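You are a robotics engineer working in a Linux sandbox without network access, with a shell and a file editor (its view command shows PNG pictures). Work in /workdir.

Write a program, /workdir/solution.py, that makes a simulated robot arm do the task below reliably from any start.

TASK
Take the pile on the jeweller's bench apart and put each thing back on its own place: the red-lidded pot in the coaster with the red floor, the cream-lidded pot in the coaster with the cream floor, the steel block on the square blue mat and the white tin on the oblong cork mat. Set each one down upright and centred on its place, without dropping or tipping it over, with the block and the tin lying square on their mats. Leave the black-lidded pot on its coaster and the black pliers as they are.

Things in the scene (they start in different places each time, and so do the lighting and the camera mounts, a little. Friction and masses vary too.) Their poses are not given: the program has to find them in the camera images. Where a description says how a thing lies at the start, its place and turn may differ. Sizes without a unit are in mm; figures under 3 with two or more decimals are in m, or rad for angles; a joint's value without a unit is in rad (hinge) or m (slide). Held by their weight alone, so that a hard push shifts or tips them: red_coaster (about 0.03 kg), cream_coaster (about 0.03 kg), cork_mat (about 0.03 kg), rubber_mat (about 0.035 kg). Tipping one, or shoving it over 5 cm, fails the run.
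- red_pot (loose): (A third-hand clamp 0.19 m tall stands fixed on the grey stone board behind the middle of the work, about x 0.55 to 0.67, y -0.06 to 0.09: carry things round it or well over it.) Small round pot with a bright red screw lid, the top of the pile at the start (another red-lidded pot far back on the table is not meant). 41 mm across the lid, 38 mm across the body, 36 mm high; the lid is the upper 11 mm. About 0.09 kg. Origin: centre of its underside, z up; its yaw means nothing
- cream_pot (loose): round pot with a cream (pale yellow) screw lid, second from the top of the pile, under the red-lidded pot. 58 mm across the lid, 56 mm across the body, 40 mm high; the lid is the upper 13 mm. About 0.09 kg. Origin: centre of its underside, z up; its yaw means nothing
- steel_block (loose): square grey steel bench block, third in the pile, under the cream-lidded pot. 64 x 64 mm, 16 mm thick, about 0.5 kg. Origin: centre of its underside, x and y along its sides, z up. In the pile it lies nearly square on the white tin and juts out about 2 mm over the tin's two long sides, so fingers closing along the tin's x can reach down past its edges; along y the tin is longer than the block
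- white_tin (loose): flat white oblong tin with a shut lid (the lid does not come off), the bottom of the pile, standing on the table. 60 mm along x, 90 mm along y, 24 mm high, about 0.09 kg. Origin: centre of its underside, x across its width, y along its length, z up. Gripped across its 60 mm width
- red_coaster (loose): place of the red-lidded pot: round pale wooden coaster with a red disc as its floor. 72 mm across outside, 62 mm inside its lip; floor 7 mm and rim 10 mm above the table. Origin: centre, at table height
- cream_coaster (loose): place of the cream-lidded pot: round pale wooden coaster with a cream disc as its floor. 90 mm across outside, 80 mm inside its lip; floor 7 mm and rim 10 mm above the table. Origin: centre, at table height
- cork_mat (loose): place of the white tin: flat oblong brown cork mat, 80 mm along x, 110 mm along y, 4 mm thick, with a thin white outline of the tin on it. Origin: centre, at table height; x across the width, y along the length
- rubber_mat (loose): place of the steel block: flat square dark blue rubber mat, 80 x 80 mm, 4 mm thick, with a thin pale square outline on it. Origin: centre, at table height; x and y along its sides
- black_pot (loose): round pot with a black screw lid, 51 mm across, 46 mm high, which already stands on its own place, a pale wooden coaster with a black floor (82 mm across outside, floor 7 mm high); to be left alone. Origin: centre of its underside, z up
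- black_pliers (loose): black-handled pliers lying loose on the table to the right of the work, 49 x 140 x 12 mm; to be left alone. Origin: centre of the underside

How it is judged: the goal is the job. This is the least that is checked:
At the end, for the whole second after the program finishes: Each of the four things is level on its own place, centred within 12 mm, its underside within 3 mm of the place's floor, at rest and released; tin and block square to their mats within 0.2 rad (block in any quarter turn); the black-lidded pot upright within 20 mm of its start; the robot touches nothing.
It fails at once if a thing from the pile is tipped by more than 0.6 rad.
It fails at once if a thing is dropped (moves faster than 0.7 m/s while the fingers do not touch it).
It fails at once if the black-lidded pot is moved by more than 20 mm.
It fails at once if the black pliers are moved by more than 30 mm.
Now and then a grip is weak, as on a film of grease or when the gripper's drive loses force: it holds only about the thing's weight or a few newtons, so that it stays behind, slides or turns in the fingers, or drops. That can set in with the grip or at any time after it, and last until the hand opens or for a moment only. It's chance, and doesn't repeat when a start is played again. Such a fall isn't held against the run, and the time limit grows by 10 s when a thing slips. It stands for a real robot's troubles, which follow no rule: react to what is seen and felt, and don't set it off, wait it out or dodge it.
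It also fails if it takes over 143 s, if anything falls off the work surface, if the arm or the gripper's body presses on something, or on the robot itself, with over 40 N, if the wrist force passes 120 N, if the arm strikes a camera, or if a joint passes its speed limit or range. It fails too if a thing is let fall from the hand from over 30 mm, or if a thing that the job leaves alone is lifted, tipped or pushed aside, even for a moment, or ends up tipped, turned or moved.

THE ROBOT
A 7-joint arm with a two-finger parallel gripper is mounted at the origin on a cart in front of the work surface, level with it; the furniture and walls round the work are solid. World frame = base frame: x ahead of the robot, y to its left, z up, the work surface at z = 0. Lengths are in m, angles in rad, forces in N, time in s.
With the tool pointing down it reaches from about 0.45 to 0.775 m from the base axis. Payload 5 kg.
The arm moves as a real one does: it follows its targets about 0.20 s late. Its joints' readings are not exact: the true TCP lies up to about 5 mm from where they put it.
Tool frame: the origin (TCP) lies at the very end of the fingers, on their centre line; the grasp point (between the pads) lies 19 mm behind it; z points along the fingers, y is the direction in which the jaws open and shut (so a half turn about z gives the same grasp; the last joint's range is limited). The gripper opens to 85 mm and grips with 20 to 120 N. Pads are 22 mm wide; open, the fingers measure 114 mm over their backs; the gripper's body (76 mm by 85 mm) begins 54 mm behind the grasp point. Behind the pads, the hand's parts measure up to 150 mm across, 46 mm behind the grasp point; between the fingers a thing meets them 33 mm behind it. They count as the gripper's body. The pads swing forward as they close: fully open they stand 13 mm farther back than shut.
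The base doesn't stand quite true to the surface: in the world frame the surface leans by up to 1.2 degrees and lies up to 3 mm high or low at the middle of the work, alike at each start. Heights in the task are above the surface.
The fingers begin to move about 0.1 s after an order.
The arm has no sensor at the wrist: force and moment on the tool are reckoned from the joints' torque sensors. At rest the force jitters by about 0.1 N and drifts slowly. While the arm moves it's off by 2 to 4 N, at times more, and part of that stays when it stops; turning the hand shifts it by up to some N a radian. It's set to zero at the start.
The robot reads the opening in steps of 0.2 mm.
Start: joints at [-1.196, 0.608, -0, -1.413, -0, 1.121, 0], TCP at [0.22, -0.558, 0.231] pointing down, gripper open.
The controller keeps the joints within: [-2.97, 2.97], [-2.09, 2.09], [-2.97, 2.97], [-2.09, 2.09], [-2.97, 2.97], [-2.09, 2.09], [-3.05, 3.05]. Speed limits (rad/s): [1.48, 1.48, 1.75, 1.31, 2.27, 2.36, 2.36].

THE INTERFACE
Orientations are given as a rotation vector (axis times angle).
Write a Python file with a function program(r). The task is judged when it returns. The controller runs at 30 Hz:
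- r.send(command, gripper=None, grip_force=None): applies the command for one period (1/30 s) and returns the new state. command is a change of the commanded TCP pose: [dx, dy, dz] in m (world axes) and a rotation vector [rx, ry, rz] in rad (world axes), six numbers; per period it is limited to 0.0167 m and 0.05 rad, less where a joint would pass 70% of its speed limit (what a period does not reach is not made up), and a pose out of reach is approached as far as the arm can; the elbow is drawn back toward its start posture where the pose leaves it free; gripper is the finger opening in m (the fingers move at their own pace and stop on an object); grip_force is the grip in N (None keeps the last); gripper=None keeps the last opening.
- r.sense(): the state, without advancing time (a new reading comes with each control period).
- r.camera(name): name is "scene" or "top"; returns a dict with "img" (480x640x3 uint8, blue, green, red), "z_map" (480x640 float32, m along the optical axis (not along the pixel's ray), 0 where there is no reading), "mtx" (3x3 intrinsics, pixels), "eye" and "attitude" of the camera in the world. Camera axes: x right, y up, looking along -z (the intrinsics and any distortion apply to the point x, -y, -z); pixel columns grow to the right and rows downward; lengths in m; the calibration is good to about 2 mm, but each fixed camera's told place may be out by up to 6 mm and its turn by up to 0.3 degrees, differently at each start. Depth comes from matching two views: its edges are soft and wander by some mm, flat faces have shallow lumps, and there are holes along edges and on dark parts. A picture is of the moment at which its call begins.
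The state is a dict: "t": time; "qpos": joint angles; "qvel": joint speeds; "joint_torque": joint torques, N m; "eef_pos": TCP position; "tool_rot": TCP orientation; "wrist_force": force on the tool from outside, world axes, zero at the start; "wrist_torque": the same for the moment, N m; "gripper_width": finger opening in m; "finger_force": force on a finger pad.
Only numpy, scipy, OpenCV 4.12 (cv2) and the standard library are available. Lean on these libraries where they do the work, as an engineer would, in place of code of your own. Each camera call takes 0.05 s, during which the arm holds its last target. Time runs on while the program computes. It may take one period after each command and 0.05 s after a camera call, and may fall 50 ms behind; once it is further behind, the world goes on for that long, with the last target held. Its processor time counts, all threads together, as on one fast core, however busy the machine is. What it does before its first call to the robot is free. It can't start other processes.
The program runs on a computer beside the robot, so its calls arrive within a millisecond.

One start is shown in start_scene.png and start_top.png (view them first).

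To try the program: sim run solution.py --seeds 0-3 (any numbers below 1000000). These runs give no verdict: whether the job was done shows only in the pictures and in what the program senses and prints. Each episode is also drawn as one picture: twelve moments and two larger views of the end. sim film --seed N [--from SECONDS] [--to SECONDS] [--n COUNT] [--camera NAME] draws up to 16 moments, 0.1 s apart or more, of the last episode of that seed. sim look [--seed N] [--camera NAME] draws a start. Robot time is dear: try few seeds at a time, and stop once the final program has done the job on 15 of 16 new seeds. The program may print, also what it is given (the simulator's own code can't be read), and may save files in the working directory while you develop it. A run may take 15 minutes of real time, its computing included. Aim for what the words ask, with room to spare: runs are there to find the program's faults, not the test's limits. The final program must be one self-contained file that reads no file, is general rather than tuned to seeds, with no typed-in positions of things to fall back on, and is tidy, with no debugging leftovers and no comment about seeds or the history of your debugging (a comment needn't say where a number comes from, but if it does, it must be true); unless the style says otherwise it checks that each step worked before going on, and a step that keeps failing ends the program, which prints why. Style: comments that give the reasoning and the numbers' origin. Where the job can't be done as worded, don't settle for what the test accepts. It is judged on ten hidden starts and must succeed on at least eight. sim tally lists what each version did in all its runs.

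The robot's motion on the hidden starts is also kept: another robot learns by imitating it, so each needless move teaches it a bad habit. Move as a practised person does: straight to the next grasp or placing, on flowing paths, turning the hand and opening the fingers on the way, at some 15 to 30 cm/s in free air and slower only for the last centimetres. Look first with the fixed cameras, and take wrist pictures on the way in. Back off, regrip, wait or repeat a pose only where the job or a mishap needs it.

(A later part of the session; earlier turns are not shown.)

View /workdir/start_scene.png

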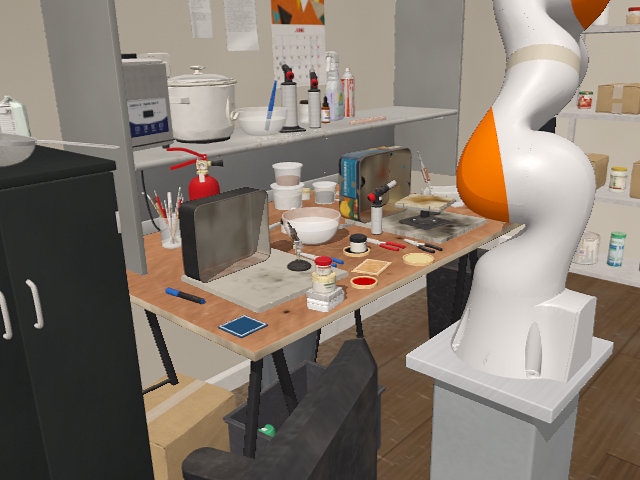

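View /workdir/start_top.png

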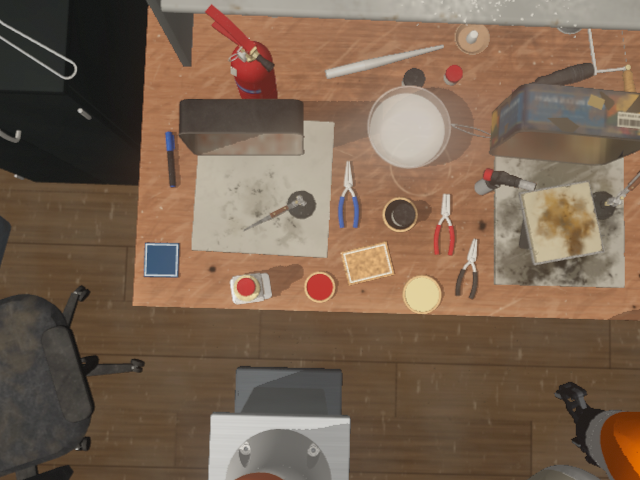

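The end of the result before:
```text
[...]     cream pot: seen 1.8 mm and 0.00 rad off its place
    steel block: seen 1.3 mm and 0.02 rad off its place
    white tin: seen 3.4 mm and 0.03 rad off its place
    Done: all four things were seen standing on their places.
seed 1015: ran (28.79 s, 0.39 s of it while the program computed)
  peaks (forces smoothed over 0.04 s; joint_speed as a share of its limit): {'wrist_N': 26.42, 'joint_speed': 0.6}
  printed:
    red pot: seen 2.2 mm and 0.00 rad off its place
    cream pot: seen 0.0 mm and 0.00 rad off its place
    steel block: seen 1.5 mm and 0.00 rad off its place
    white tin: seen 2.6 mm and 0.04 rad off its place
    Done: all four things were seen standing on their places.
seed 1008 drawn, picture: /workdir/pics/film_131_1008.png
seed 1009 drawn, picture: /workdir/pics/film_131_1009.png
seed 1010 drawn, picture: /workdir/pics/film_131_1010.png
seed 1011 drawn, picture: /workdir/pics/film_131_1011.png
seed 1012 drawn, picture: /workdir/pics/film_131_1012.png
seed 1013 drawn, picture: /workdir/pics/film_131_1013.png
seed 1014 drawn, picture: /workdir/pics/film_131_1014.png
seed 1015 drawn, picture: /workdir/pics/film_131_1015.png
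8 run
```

```bash
cd /workdir && sim run solution.py --seeds 1016-1023
```

View /workdir/pics/film_131_1010.png

View /workdir/pics/film_131_1011.png

```text
seed 1016: ran (41.95 s, 1.28 s of it while the program computed)
  peaks (forces smoothed over 0.04 s; joint_speed as a share of its limit): {'wrist_N': 27.92, 'joint_speed': 0.6}
  printed:
    red pot: seen 0.0 mm and 0.00 rad off its place
    cream pot: seen 0.0 mm and 0.00 rad off its place
    19.2 s, steel block: it slipped out of the fingers; looking for it
    steel block: seen 187.0 mm and 0.60 rad off its place
    red pot: seen 0.0 mm and 0.00 rad off its place
    cream pot: seen 0.0 mm and 0.00 rad off its place
    steel block: seen 2.1 mm and 0.01 rad off its place
    30.5 s, white tin: it slipped out of the fingers; looking for it
    white tin: seen 456.5 mm and 0.97 rad off its place
    red pot: seen 0.0 mm and 0.00 rad off its place
    cream pot: seen 0.0 mm and 0.00 rad off its place
    steel block: seen 2.1 mm and 0.01 rad off its place
    white tin: seen 0.0 mm and 0.06 rad off its place
    Done: all four things were seen standing on their places.
seed 1017: stopped at 17.27 s: the arm or the gripper's body pressed on something with over 40 N (gripper body on water_bowl_c6) (17.27 s, 0.52 s of it while the program computed)
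  peaks (forces smoothed over 0.04 s; joint_speed as a share of its limit): {'wrist_N': 75.05, 'joint_speed': 0.6}
  printed:
    red pot: seen 0.0 mm and 0.00 rad off its place
seed 1018: ran (26.92 s, 0.33 s of it while the program computed)
  peaks (forces smoothed over 0.04 s; joint_speed as a share of its limit): {'wrist_N': 21.08, 'joint_speed': 0.6}
  printed:
    red pot: seen 1.3 mm and 0.00 rad off its place
    cream pot: seen 3.4 mm and 0.00 rad off its place
    steel block: seen 0.8 mm and 0.01 rad off its place
    white tin: seen 1.5 mm and 0.00 rad off its place
    Done: all four things were seen standing on their places.
seed 1019: ran (23.72 s, 0.28 s of it while the program computed)
  peaks (forces smoothed over 0.04 s; joint_speed as a share of its limit): {'wrist_N': 31.63, 'joint_speed': 0.6}
  printed:
    red pot: seen 2.1 mm and 0.00 rad off its place
    cream pot: seen 2.1 mm and 0.00 rad off its place
    steel block: seen 2.3 mm and 0.01 rad off its place
    white tin: seen 2.1 mm and 0.00 rad off its place
    Done: all four things were seen standing on their places.
seed 1020: ran (24.85 s, 0.12 s of it while the program computed)
  peaks (forces smoothed over 0.04 s; joint_speed as a share of its limit): {'wrist_N': 21.21, 'joint_speed': 0.59}
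  printed:
    red pot: seen 2.1 mm and 0.00 rad off its place
    cream pot: seen 1.5 mm and 0.00 rad off its place
    steel block: seen 3.0 mm and 0.00 rad off its place
    white tin: seen 2.1 mm and 0.01 rad off its place
    Done: all four things were seen standing on their places.
seed 1021: ran (22.97 s, 0.28 s of it while the program computed)
  peaks (forces smoothed over 0.04 s; joint_speed as a share of its limit): {'wrist_N': 39.05, 'joint_speed': 0.56}
  printed:
    red pot: seen 0.0 mm and 0.00 rad off its place
    cream pot: seen 6.2 mm and 0.00 rad off its place
    steel block: seen 2.3 mm and 0.00 rad off its place
    white tin: seen 3.2 mm and 0.01 rad off its place
    Done: all four things were seen standing on their places.
seed 1022: ran (24.47 s, 0.23 s of it while the program computed)
  peaks (forces smoothed over 0.04 s; joint_speed as a share of its limit): {'wrist_N': 48.43, 'joint_speed': 0.52}
  printed:
    red pot: seen 2.0 mm and 0.00 rad off its place
    cream pot: seen 1.5 mm and 0.00 rad off its place
    steel block: seen 3.4 mm and 0.00 rad off its place
    white tin: seen 2.1 mm and 0.01 rad off its place
    Done: all four things were seen standing on their places.
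seed 1023: ran (24.65 s, 0.12 s of it while the program computed)
  peaks (forces smoothed over 0.04 s; joint_speed as a share of its limit): {'wrist_N': 24.48, 'joint_speed': 0.58}
  printed:
    red pot: seen 3.4 mm and 0.00 rad off its place
    cream pot: seen 2.4 mm and 0.00 rad off its place
    steel block: seen 0.9 mm and 0.01 rad off its place
    white tin: seen 3.0 mm and 0.03 rad off its place
    Done: all four things were seen standing on their places.
seed 1016 drawn, picture: /workdir/pics/film_139_1016.png
seed 1017 drawn, picture: /workdir/pics/film_139_1017.png
seed 1018 drawn, picture: /workdir/pics/film_139_1018.png
seed 1019 drawn, picture: /workdir/pics/film_139_1019.png
seed 1020 drawn, picture: /workdir/pics/film_139_1020.png
seed 1021 drawn, picture: /workdir/pics/film_139_1021.png
seed 1022 drawn, picture: /workdir/pics/film_139_1022.png
seed 1023 drawn, picture: /workdir/pics/film_139_1023.png
8 run
```

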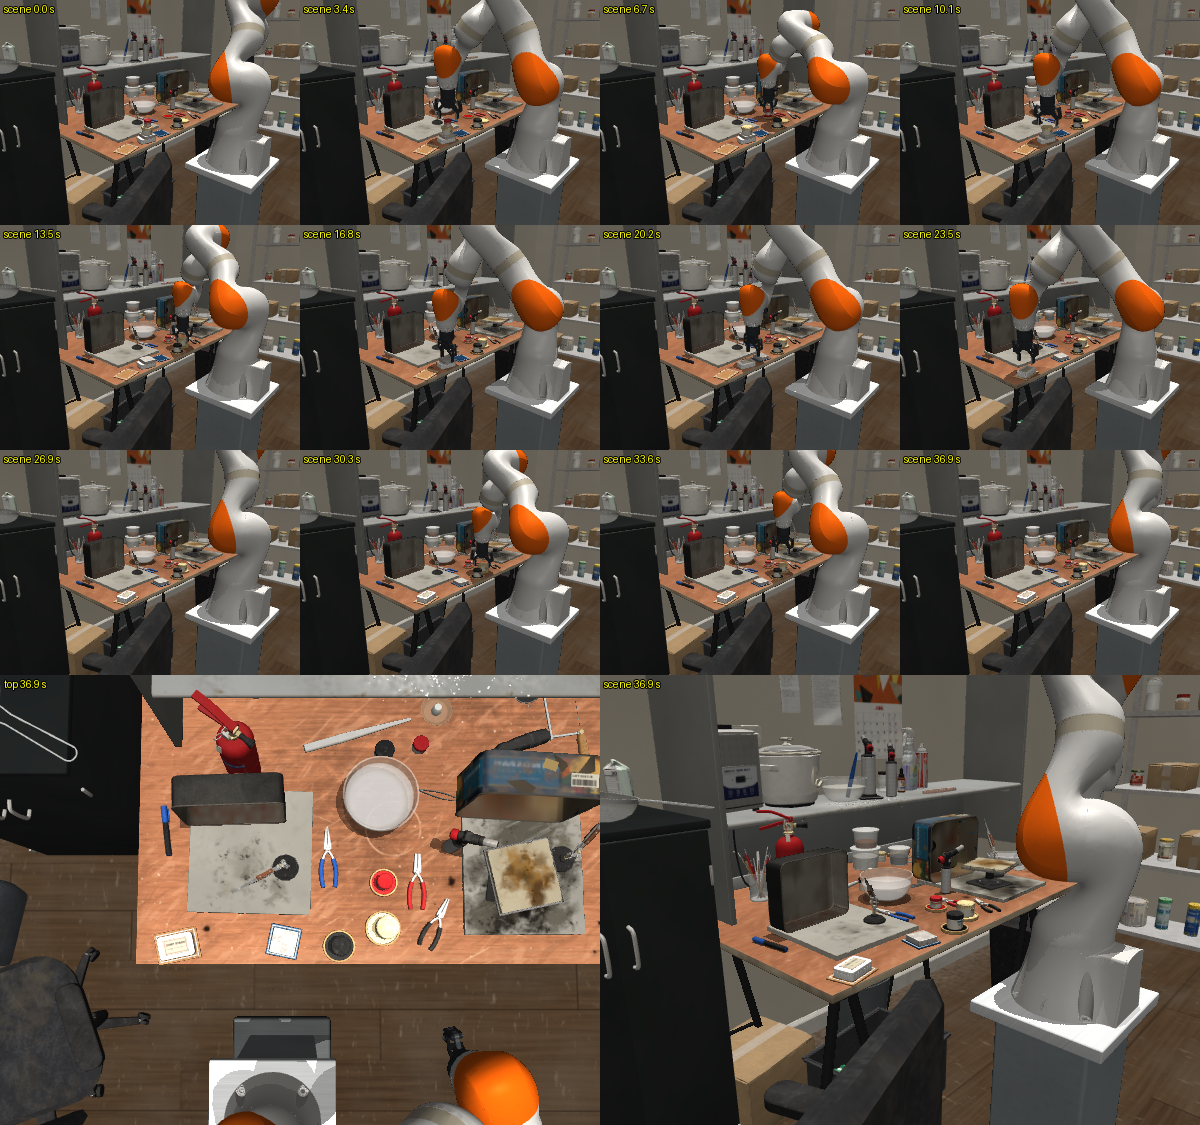

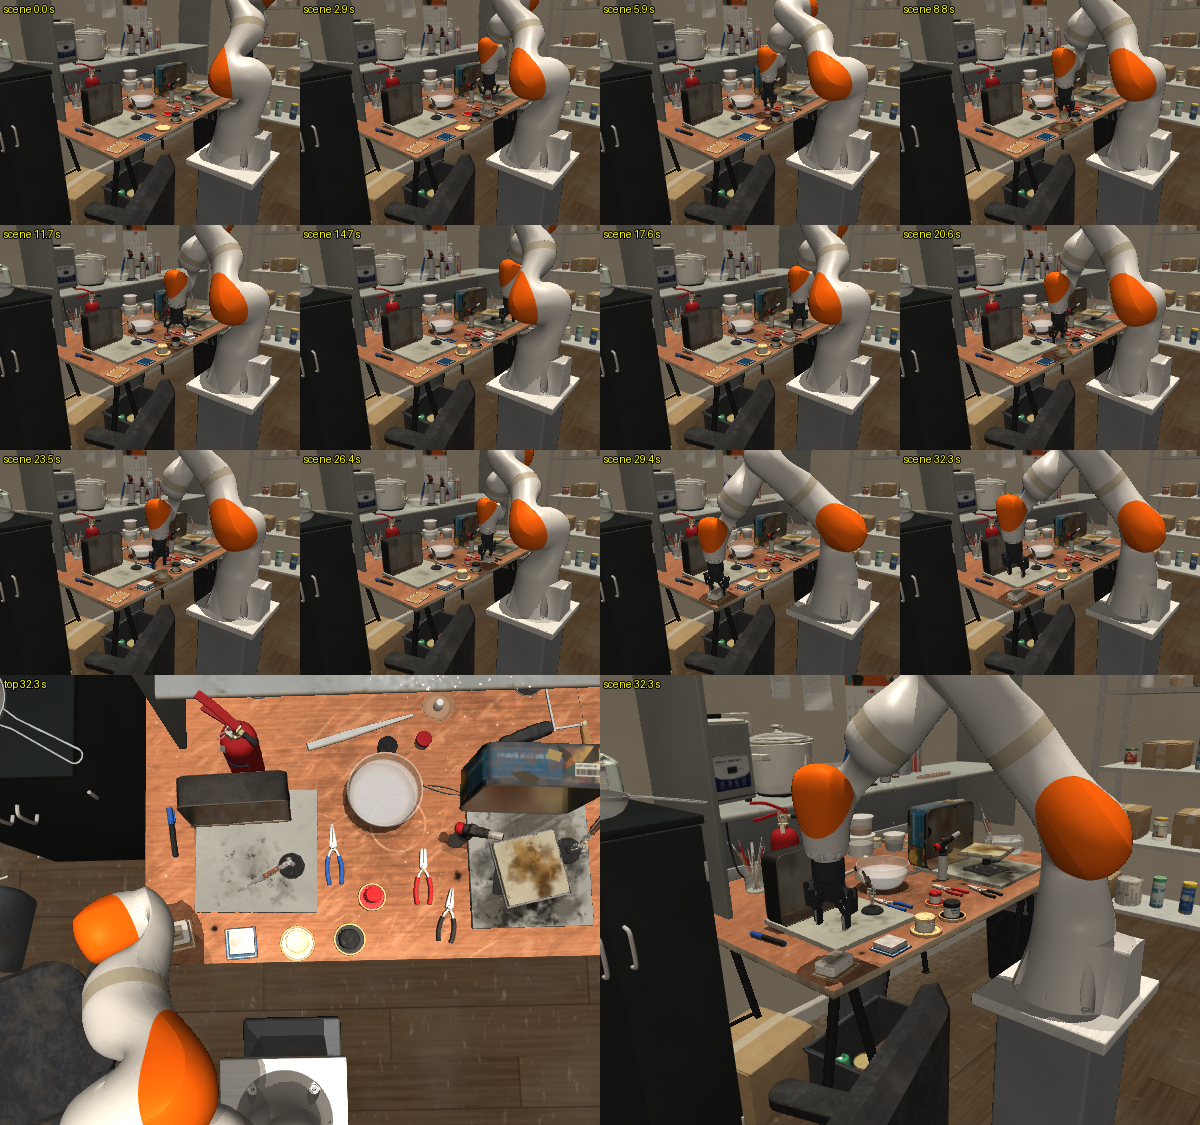

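View /workdir/pics/film_139_1017.png

```bash
cd /workdir && cat tail.py; sim run dev.py --seeds 1017; sim look --seed 1017 --camera top
```

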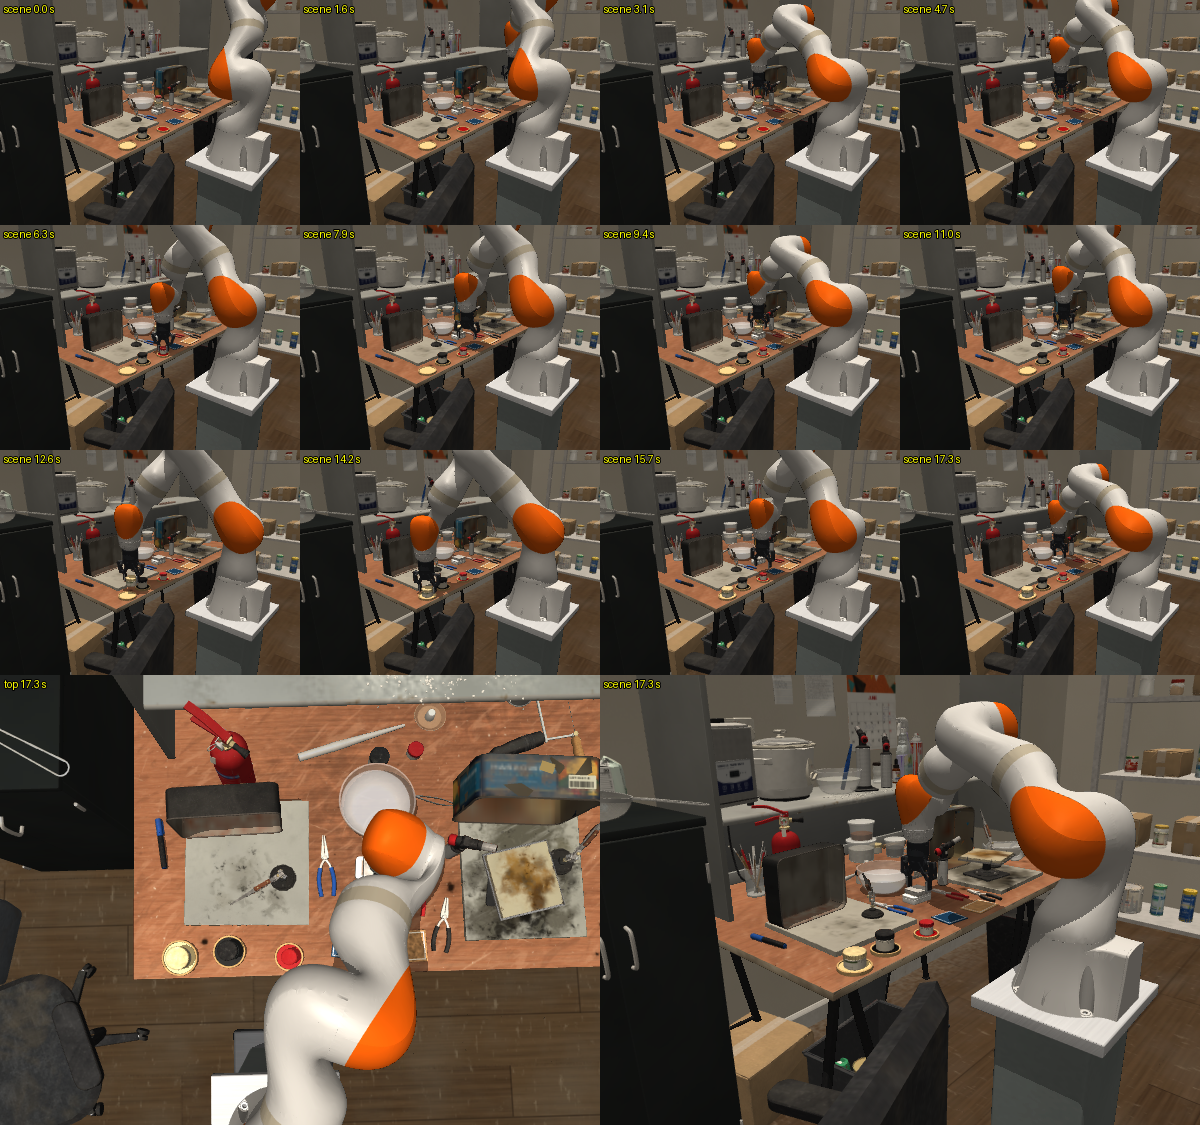

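```text

import pickle, time as _t
np.set_printoptions(precision=2, suppress=True, linewidth=200)
_R=None
QUIET=0
def LOG(*a): QUIET or print('%.2f'%_R.sense()['t'],*[round(float(x),4) if isinstance(x,(float,np.floating)) else x for x in a])
class Rec:
    def __init__(s,r): s.r=r;s.log=[];s.pics=[]
    def sense(s): return s.r.sense()
    def send(s,c,gripper=None,grip_force=None):
        st=s.r.send(c,gripper=gripper,grip_force=grip_force);s.log.append((c,gripper,st));return st
    def camera(s,n):
        st=s.r.sense();c=s.r.camera(n);s.pics.append((n,st,c));return c
def program(r):
    global _R
    _R=rec=Rec(r);job=Job(rec)
    try: job.run()
    except Failure as f: print('Stopped',f)
    LOG('end');a=job.arm;b=job.bench
    goal=np.array([.3,-.52,.25,-1.,0]);a.opening=OPEN
    line=np.array([a.pose,[*a.pose[:2],.25,a.pose[3],0],[.44,min(a.pose[1],-.1),.25,(a.pose[3]-1)/2,0],goal])
    for p in timed(rounded(line,.03,MM)):a.step(p)
    a.settle(.003);V=[b.look('top'),b.look('scene')]
    global QUIET;QUIET=1
    for t,p in zip(b.things,b.places):
        f=b.locate(*V,replace(t,xy=p.xy),p,.015,.25);print('FINAL',t.name,f and ((f.xy-p.xy)*1000,round(wrap(f.yaw-p.yaw,np.pi/2),2) if t.symmetry else ''),p.xy*1000)
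    tag='%d'%(b.told['top'].eye[0]*1e6);print('tag',tag)
    for o in(b,):o.robot=None
    pickle.dump((rec.log,rec.pics[:2]+rec.pics[2:][-22:],[vars(t) for t in b.things],[vars(p) for p in b.places],b.plane,{k:vars(c) for k,c in b.cameras.items()},b.depth_bias),open('d/r_%s.pkl'%tag,'wb'))
seed 1017: stopped at 16.97 s: the arm or the gripper's body pressed on something with over 40 N (gripper body on water_bowl_c6) (16.97 s, 0.22 s of it while the program computed)
  peaks (forces smoothed over 0.04 s; joint_speed as a share of its limit): {'wrist_N': 75.08, 'joint_speed': 0.6}
  printed:
    0.10 spot red pot 1.0 0.6464
    0.10 spot cream pot 0 0.6432
    0.10 spot white tin 0 0.56
    0.10 spot steel block 0 0.4341
    0.10 spot red coaster 0.964 0.8068
    0.15 spot cream coaster 0.8328 0.6669
    0.15 spot blue mat 0.8185 0.6016
    0.20 spot cork mat 0.6302 0.4996
    0.20 hand 0.7688 0.8447 [ 3.33 -0.67]
    3.13 hand 0.5944 0.7729 [0.33 0.33]
    3.60 grip red pot 0.0386 24.6976 0.085 [-4.72 13.13  3.62] 0.0065
    6.67 touch red pot True [ 0.06 -0.2  -0.42] [437.75 -40.95  19.45] 0.0 0.0
    6.75 update cream pot 0.6393 [0. 0.] 0.0
    9.32 locate red pot 0.007 [437.58 -40.44] 0.2961 [0. 0.] 0.0 True True
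    red pot: seen 0.0 mm and 0.00 rad off its place
    9.32 hand 0.6118 0.8271 [0.   0.67]
    9.62 grip cream pot 0.0567 25.803 0.085 [-4.75 13.    4.38] 0.0063
    13.68 touch cream pot True [-0.01 -0.2  -0.45] [441.07 232.72  23.46] 0.0 0.0
    13.77 update steel block 0.5117 [-0.3 -6. ] 0.03
seed 1017 drawn, picture: /workdir/pics/film_140_1017.png
1 run
picture: /workdir/pics/look_1.png
```

View /workdir/pics/look_1.png

```bash
cd /workdir && cat p1.py; cat t4.py; ls
```

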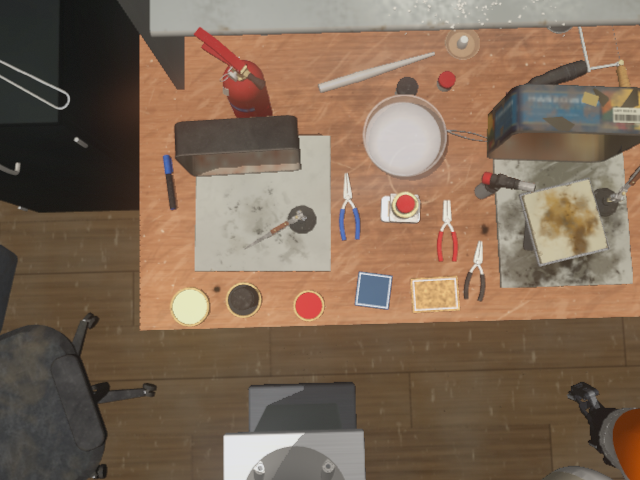

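```text
"""Unstack the pile on the jeweller's bench and put each thing on its own place.

Seeing.  The top camera finds things and places: roughly by colour, then finely by fitting
their known outlines.  The stated errors of cameras and arm add up to more than the 10 mm
that the open fingers have on either side of the block, so both cameras are tied to the arm's
own readings by fitting the hand's silhouette, at the start pose and at the pile.

Moving.  Each move is one rounded arc, as low as the things under it allow.  Each step is
checked by feel (opening, touch-down height) and by sight; a thing that slips is looked for
and picked up again.

Lengths are in m.  "height" is above the bench's surface, "z" is the world's coordinate.
"""
from dataclasses import dataclass, replace

import cv2
import numpy as np
from scipy.ndimage import gaussian_filter1d
from scipy.optimize import least_squares
from scipy.spatial import ConvexHull
from scipy.spatial.transform import Rotation

cv2.setNumThreads(1)        # all threads' time is charged, so more of them gain nothing
MM = 0.001


class Failure(Exception):
    """The job cannot go on; the message says why."""


def turn2d(yaw):
    return np.array([[np.cos(yaw), -np.sin(yaw)], [np.sin(yaw), np.cos(yaw)]])


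def wrap(angle, period):
    """The equivalent angle nearest to zero."""
    return (angle + period / 2) % period - period / 2


# ---------------------------------------------------------------- things and places

@dataclass(eq=False)
class Item:
    """An upright prism with rounded corners (a disc if they meet), and where it stands."""
    name: str
    half: tuple             # half sizes along its x and y
    corner: float           # corner radius
    tall: float             # to its top; for a place, to the floor that things stand on
    cue: str                # what marks its outline in a picture
    symmetry: float = 0.0   # the turn that maps it onto itself, 0 if round
    band: float = 0.0       # depth of the side that shows under the top as part of the outline
    xy: np.ndarray = None
    yaw: float = 0.0
    base: float = 0.0       # height of its underside

    @property
    def top(self):
        return self.base + self.tall

    def outline(self, count=72):
        """Evenly spaced points round it and their outward normals, in its own frame."""
        angle = (np.arange(64) + 0.5) * np.pi / 32
        ray = np.c_[np.cos(angle), np.sin(angle)]
        ring = np.sign(ray) * (np.array(self.half) - self.corner) + self.corner * ray
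        ring, ray = np.vstack([ring, ring[:1]]), np.vstack([ray, ray[:1]])
        run = np.r_[0, np.cumsum(np.linalg.norm(np.diff(ring, axis=0), axis=1))]
        at = np.linspace(0, run[-1], count, endpoint=False)
        return [np.c_[np.interp(at, run, v[:, 0]), np.interp(at, run, v[:, 1])] for v in (ring, ray)]

    def distance(self, xy):
        """Signed distance of points from its footprint (negative inside)."""
        q = np.abs((xy - self.xy) @ turn2d(self.yaw)) - (np.array(self.half) - self.corner)
        return np.linalg.norm(np.maximum(q, 0), axis=-1) + np.minimum(q.max(-1), 0) - self.corner


def disc(name, across, tall, cue, band):
    return Item(name, (across / 2 * MM,) * 2, across / 2 * MM, tall * MM, cue, band=band * MM)


def oblong(name, x, y, corner, tall, cue):
    return Item(name, (x / 2 * MM, y / 2 * MM), corner * MM, tall * MM, cue,
                symmetry=np.pi / 2 if x == y else np.pi)


def make_items():
    """The pile from the top down, and each thing's place.

    Sizes are the task's; corner radii and the mats' drawn outlines (which are what is
    fitted) were judged from the top camera's pictures.  The red coaster is fitted by its floor,
    whose near edge is hidden by the lip 3 mm above it: hence the negative band.  The cream
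    one's floor looks much like its rim, so it is fitted by its outside.
    """
    things = [disc("red pot", 41, 36, "red", 11), disc("cream pot", 58, 40, "cream", 13),
              oblong("steel block", 64, 64, 2, 16, "edge"), oblong("white tin", 60, 90, 8, 24, "edge")]
    places = [disc("red coaster", 62, 7, "red", -3), disc("cream coaster", 90, 7, "cream", 7),
              oblong("blue mat", 72, 72, 1, 4, "line"), oblong("cork mat", 70, 100, 1, 4, "line")]
    return things, places


# ---------------------------------------------------------------- pictures

@dataclass
class Camera:
    mtx: np.ndarray
    eye: np.ndarray
    rot: np.ndarray         # columns: the camera's axes in the world

    def corrected(self, fix, twist):
        """This camera shifted by fix[:3], turned by fix[3:], then swung about the base's axis."""
        own, swing = Rotation.from_rotvec([fix[3:], [0, 0, twist]]).as_matrix()
        return Camera(self.mtx, swing @ (self.eye + fix[:3]), swing @ own @ self.rot)

    def project(self, points):
        q = (points - self.eye) @ self.rot
        return q[..., :2] / q[..., 2:] * [-self.mtx[0, 0], self.mtx[1, 1]] + self.mtx[:2, 2]

    def rays(self, pixels):
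        """World directions through pixels, of unit length along the optical axis."""
        q = (pixels - self.mtx[:2, 2]) / [self.mtx[0, 0], -self.mtx[1, 1]]
        return np.concatenate([q, -np.ones_like(q[..., :1])], -1) @ self.rot.T


@dataclass
class View:
    camera: Camera
    img: np.ndarray
    depth: np.ndarray
    first: np.ndarray       # this camera's picture at the start

    def sample(self, points):
        """At a 2-D array of world points: the colour, and how far in front of each the seen surface lies (or nan)."""
        pixels = self.camera.project(points).astype(np.float32)
        depth = cv2.remap(self.depth, pixels, None, cv2.INTER_NEAREST)
        front = np.where(depth > 0, (self.camera.eye - points) @ self.camera.rot[:, 2] - depth, np.nan)
        return cv2.remap(self.img, pixels, None, cv2.INTER_LINEAR), front.astype(np.float32)

    def cloud(self, step=2):
        """World points of every step-th pixel with a depth reading, and those pixels' colours."""
        row, col = np.nonzero(self.depth[::step, ::step])
        row, col = row * step, col * step
        points = self.camera.eye + self.camera.rays(np.c_[col, row]) * self.depth[row, col, None]
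        return points, self.img[row, col]


def lift_to(plane, xy, height=0.0):
    """World points at a height above the plane z = a x + b y + c."""
    return np.concatenate([xy, (xy @ plane[:2] + plane[2] + height)[..., None]], -1)


def meet(camera, pixel, plane, height):
    """Where a pixel's ray comes down to a height above the plane."""
    ray, normal = camera.rays(pixel), np.r_[-plane[:2], 1.0]
    return (camera.eye + ray * (plane[2] + height - camera.eye @ normal) / (ray @ normal))[:2]


def hues(img):
    """log(red/green) and log(green/blue): a shadow scales all channels alike and drops out."""
    log = np.log(img.astype(np.float32) + 4)
    return log[..., 2] - log[..., 1], log[..., 1] - log[..., 0]


ZOOM = 3        # patches are enlarged so that fits resolve a fraction of a pixel (2.3 mm)


def patch(img, low, high, zoom=ZOOM):
    """An enlarged patch, and the image pixel that the patch's pixel (0, 0) lies at."""
    low = np.floor(low)
    size = (np.ceil(high) - low).astype(int) + 1
    cut = cv2.getRectSubPix(img, tuple(size.tolist()), tuple(low + (size - 1) / 2))
    return cv2.resize(cut, None, fx=zoom, fy=zoom, interpolation=cv2.INTER_CUBIC), low - 0.5 + 0.5 / zoom


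def fill_hull(canvas, pixels, value):
    cv2.fillConvexPoly(canvas, cv2.convexHull(np.round(pixels * 16).astype(np.int32)), value, shift=4)


def cue_maps(img, cue):
    """Maps of how clearly an outline runs through each pixel, and in which direction.

    "red" and "cream" give the vector along which that colour ends (two maps).  "edge" (any
    change of colour) and "line" (a thin pale stroke) have no sign, so they give a symmetric
    tensor (three maps).  All level off towards 1 with contrast, so that a whole faint
    outline beats part of a strong one.
    """
    def gradient(picture):
        picture = cv2.GaussianBlur(picture, (0, 0), 0.5 * ZOOM)
        return [cv2.Sobel(picture, -1, i, 1 - i, scale=ZOOM / 8) for i in (1, 0)]

    if cue in ("red", "cream"):
        redder, yellower = hues(img)        # each is cut off at about the wood's own value
        parts = gradient(-np.clip(redder, 0.45, 1) if cue == "red" else -np.maximum(yellower - redder, -0.05))
        size = cv2.magnitude(*parts) + 0.05
    elif cue == "edge":
        gx, gy = gradient(np.log(img.astype(np.float32) + 8))
        parts = [cv2.transform(g, np.ones((1, 3))) for g in (gx * gx, gx * gy, gy * gy)]
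        size = (np.sqrt(parts[0] + parts[2]) + 0.12) ** 2
    else:           # blue sets the pale lines off best, from cork and from dark rubber alike
        blue = cv2.GaussianBlur(np.log(img[..., 0].astype(np.float32) + 8), (0, 0), 0.5 * ZOOM)
        parts = [cv2.Sobel(blue, -1, i, 2 - i, scale=-ZOOM ** 2 / 4) for i in (2, 1, 0)]
        size = np.abs(parts[0] + parts[2]) + 0.25
    return cv2.merge([p / size for p in parts])


def window(camera, plane, item, reach):
    """The corners of the pixels that the item can cover within reach, and its pixels' shift per metre of x and y."""
    pixel = camera.project(lift_to(plane, item.xy, item.top))
    jacobian = (camera.project(lift_to(plane, item.xy + MM * np.eye(2), item.top)) - pixel) / MM
    span = (np.hypot(*item.half) + reach + item.tall / 2) * np.abs(jacobian).sum(0).max() + 4
    return pixel - span, pixel + span, jacobian


def outline_scorer(view, plane, item, reach):
    """A function (xy, yaw, shifts of xy) -> how well the item's outline fits this view, up to 1."""
    camera = view.camera
    ring, normals = item.outline()
    low, high, jacobian = window(camera, plane, item, reach)
    img, origin = patch(view.img, low, high)
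    maps = cue_maps(img, item.cue)

    def scores(xy, yaw, shifts):
        out = normals @ turn2d(yaw).T
        height = item.top - item.band * (out @ (camera.eye[:2] - xy) > 0)
        at = camera.project(lift_to(plane, xy + ring @ turn2d(yaw).T, height))
        n = out @ np.linalg.inv(jacobian).T
        n /= np.linalg.norm(n, axis=1, keepdims=True)
        weight = n if maps.shape[2] == 2 else np.c_[n[:, 0] ** 2, 2 * n[:, 0] * n[:, 1], n[:, 1] ** 2]
        where = ((at - origin) * ZOOM).astype(np.float32) + (shifts @ jacobian * ZOOM).astype(np.float32)[:, None]
        values = cv2.remap(maps, where, None, cv2.INTER_LINEAR)
        return values.reshape(len(shifts), -1) @ weight.ravel().astype(np.float32) / len(ring)

    return scores


def share_of(img, colour):
    """From 0 to 1, how much of each pixel is red, cream or grey; the ramps lie between these and the wood."""
    redder, yellower = hues(img)
    if colour == "red":
        return np.clip((redder - 0.5) / 0.3, 0, 1)
    if colour == "cream":
        return np.clip((yellower - redder - 0.02) / 0.08, 0, 1)
    return np.clip((0.34 - cv2.magnitude(redder, yellower)) / 0.2, 0, 1)


def body_scorer(view, plane, item, reach):
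    """Like outline_scorer, for the thing's whole silhouette: a coloured lid, if any, on a grey or white body.

    On its place a thing's outline runs close to lines and colours like its own.  So a pixel
    counts for the thing only if it has the thing's colour and did not have it in the first
    picture, and counts against it if it has not.  Black parts and nearer things are left out.
    """
    camera = view.camera
    ring = item.outline(32)[0]
    low, high, jacobian = window(camera, plane, item, reach)
    (img, origin), old = patch(view.img, low, high), patch(view.first, low, high)[0]
    depth = cv2.resize(patch(view.depth, low, high, zoom=1)[0], img.shape[1::-1], interpolation=cv2.INTER_NEAREST)
    distance = (camera.eye - lift_to(plane, item.xy, item.top)) @ camera.rot[:, 2]
    clear = (img.max(2) > 70) & ~((depth > 0) & (depth < distance - 90 * MM))
    parts = [("grey", item.base, item.top - item.band)]         # colour, lower and upper height
    if item.band:
        parts.append((item.cue, item.top - item.band, item.top))
    evidence = []
    for colour, _, _ in parts:
        now = share_of(img, colour)
        evidence.append(clear * (now * (1 - share_of(old, colour)) - (1 - now)))

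    def scores(xy, yaw, shifts):
        rim = xy + ring @ turn2d(yaw).T
        labels = np.zeros(img.shape[:2], np.uint8)
        for label, (_, *heights) in enumerate(parts, 1):        # from the bottom up: the lid hides the body
            solid = np.vstack([lift_to(plane, rim, height) for height in heights])
            fill_hull(labels, (camera.project(solid) - origin) * ZOOM, label)
        x, y, w, h = cv2.boundingRect(labels)
        total = sum(cv2.matchTemplate(e, np.float32(labels[y:y + h, x:x + w] == label), cv2.TM_CCORR)
                    for label, e in enumerate(evidence, 1))
        where = ([x, y] + shifts @ jacobian * ZOOM).astype(np.float32)[None]
        return cv2.remap(total, where, None, cv2.INTER_LINEAR, borderValue=-labels.size)[0] / np.count_nonzero(labels)

    return scores


def best_pose(scorers, item, reach, turn):
    """The best (mean score, xy, yaw) within reach and turn of the item's present pose; ties go to the nearest."""
    def steps(limit, step):
        return np.arange(-round(limit / step), round(limit / step) + 1) * step

    def search(xy, yaw, line, turns):
        shifts = np.stack(np.meshgrid(line, line), -1).reshape(-1, 2)
        scores = np.array([np.mean([score(xy, yaw + t, shifts) for score in scorers], 0) for t in turns])
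        pull = 0.5 * np.linalg.norm(xy + shifts - item.xy, axis=1) + yaw_pull * np.abs(yaw + turns - item.yaw)[:, None]
        i, j = np.unravel_index((scores - pull).argmax(), scores.shape)
        return float(scores[i, j]), xy + shifts[j], yaw + turns[i]

    turn = turn if item.symmetry else 0.0
    yaw_pull = 0.1 if turn < item.symmetry / 2 else 0.0     # a search all round has no yaw to favour
    _, xy, yaw = search(item.xy, item.yaw, steps(reach, 1.5 * MM), steps(turn, 0.05))
    return search(xy, yaw, steps(1.5 * MM, 0.3 * MM), steps(min(turn, 0.04), 0.01))


def fit_outline(view, plane, item, reach, turn=0.0):
    return best_pose([outline_scorer(view, plane, item, reach)], item, reach, turn)


# ---------------------------------------------------------------- the hand as a calibration mark

# The dark parts of one half of the open hand, measured in the scene camera's pictures: for
# each, its half thickness and its corners (along the jaws, back from the TCP), in mm.
HAND_PARTS = [
    (15, [(0, 125), (37, 122), (42, 105), (34, 88), (25, 76), (15, 73), (0, 73)]),     # palm
    (13, [(57, 112), (67, 112), (74, 62), (62, 60)]),                                  # outer link
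    (19, [(34, 88), (53, 64), (44, 56), (22, 78)]),                                    # inner link
    (13, [(74, 62), (55, 53), (44, 52), (50, 66), (62, 66)]),                          # knuckle
    (7, [(49, 52), (57, 52), (56, 17), (49, 17)]),                                     # finger
]
HAND_BODY = [(37.5 * np.cos(a), 37.5 * np.sin(a), -back) for a in np.arange(16) * np.pi / 8 for back in (125, 160)]
HAND_MARK = np.array([0, 0, -80 * MM])      # the middle of that silhouette, in the tool frame


def sight_hand(view, state):
    """(world point, pixel) of the open hand by the arm's readings and by the picture, or None.

    The hand is what has turned dark since the first picture.  In the first picture itself (from
    above, where the wrist hides its round body) it is what is grey against the brown floor.
    """
    at_start = view.img is view.first
    tool = Rotation.from_rotvec(state["tool_rot"]).as_matrix()
    solids = [[(x, side * y, -back) for y, back in corners for x in (-half, half)]
              for half, corners in HAND_PARTS for side in (-1, 1)]
    if not at_start:
        solids.append(HAND_BODY)
    solids = [view.camera.project(state["eef_pos"] + MM * np.array(solid) @ tool.T) for solid in solids]
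    slack = 11      # pixels: the stated errors of camera and arm come to about 9
    low, high = np.vstack(solids).min(0) - slack, np.vstack(solids).max(0) + slack
    img, origin = patch(view.img, low, high)
    shape = np.zeros(img.shape[:2], np.uint8)
    for solid in solids:
        fill_hull(shape, (solid - origin) * ZOOM, 1)

    # Evidence per pixel, from +1 for hand to -1 for background.
    grey = cv2.cvtColor(img, cv2.COLOR_BGR2GRAY).astype(np.float32)
    dark = np.percentile(grey[shape > 0], 25)
    if at_start:
        colour = np.add(*hues(img))
        colour -= np.median(colour[(shape > 0) & (grey <= dark)])
        floor = np.median(colour[(colour > 0.2) & (colour < 1.2)])
        evidence = np.clip(1 - 2 * colour / floor, -1, 1)
        weight = colour < 2 * floor                     # not the orange wrist
    else:
        before = cv2.cvtColor(patch(view.first, low, high)[0], cv2.COLOR_BGR2GRAY).astype(np.float32)
        evidence = np.clip(2 * (before - grey) / np.maximum(before - dark, 1) - 1, -1, 1)
        weight = np.clip((before - dark) / 40, 0, 1)    # dark on dark tells nothing
    edge = slack * ZOOM
    shape = np.float32(shape[edge:-edge, edge:-edge])
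    scores = cv2.matchTemplate(np.float32(evidence * weight), shape, cv2.TM_CCORR)
    _, score, _, (x, y) = cv2.minMaxLoc(scores)
    telling = np.sum(weight[y:y + shape.shape[0], x:x + shape.shape[1]] * shape)
    shift = (np.array([x, y]) - edge) / ZOOM
    LOG("hand", score / telling, telling / shape.sum(), shift)
    if not (score > 0.35 * telling and telling > 0.3 * shape.sum() and np.abs(shift).max() < slack - 1):
        return None
    mark = state["eef_pos"] + tool @ HAND_MARK
    return mark, view.camera.project(mark) + shift


from v import *
import dev as S,time
class Fake:
    def __init__(s,d):s.d=d
    def sense(s):return s.d['s']
    def camera(s,n):return s.d[n][0]
L=[];S.LOG=lambda *a:L.append(a)
for i,d in enumerate(D):
    L.clear();b=S.Bench(Fake(d));b.survey();ok=b.search(b.things[0]);l=[a for a in L if a[0]=='locate'][0]
    print(i,np.array([a[2] for a in L if a[0]=='spot']),np.array([a[3] for a in L if a[0]=='spot']),np.array([a[1:3] for a in L if a[0]=='hand']),ok,np.array(l[4:6]))
log,pics,T,P,plane,cams,bias=pickle.load(open('d/r_440594.pkl','rb'))
for n,s,c in pics[2:9]:
    if n=='scene':L.clear();S.sight_hand(S.View(S.Camera(**cams[n]),c['img'],None,pics[1][2]['img']),s);print(L)
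L.py
a.png
b.png
c.png
d
dev.py
drop200.py
drop201.py
drop202.py
drop203.py
drop204.py
drop205.py
drop206.py
drop207.py
e.py
f.py
fin.py
g.py
grab.py
h.py
o.txt
o1001.txt
o1005.txt
o1006.txt
o109-109.txt
o113-113.txt
o134-134.txt
o139-139.txt
o16-16.txt
o200.txt
o201.txt
o202.txt
o203.txt
o204.txt
o205.txt
o206.txt
o207.txt
o21-21.txt
p1.py
p2.py
part1.py
pics
probe.py
solution.py
start_scene.png
start_top.png
sv.py
t1.py
t2.py
t3.py
t4.py
t5.py
t6.py
tail.py
v.py
```

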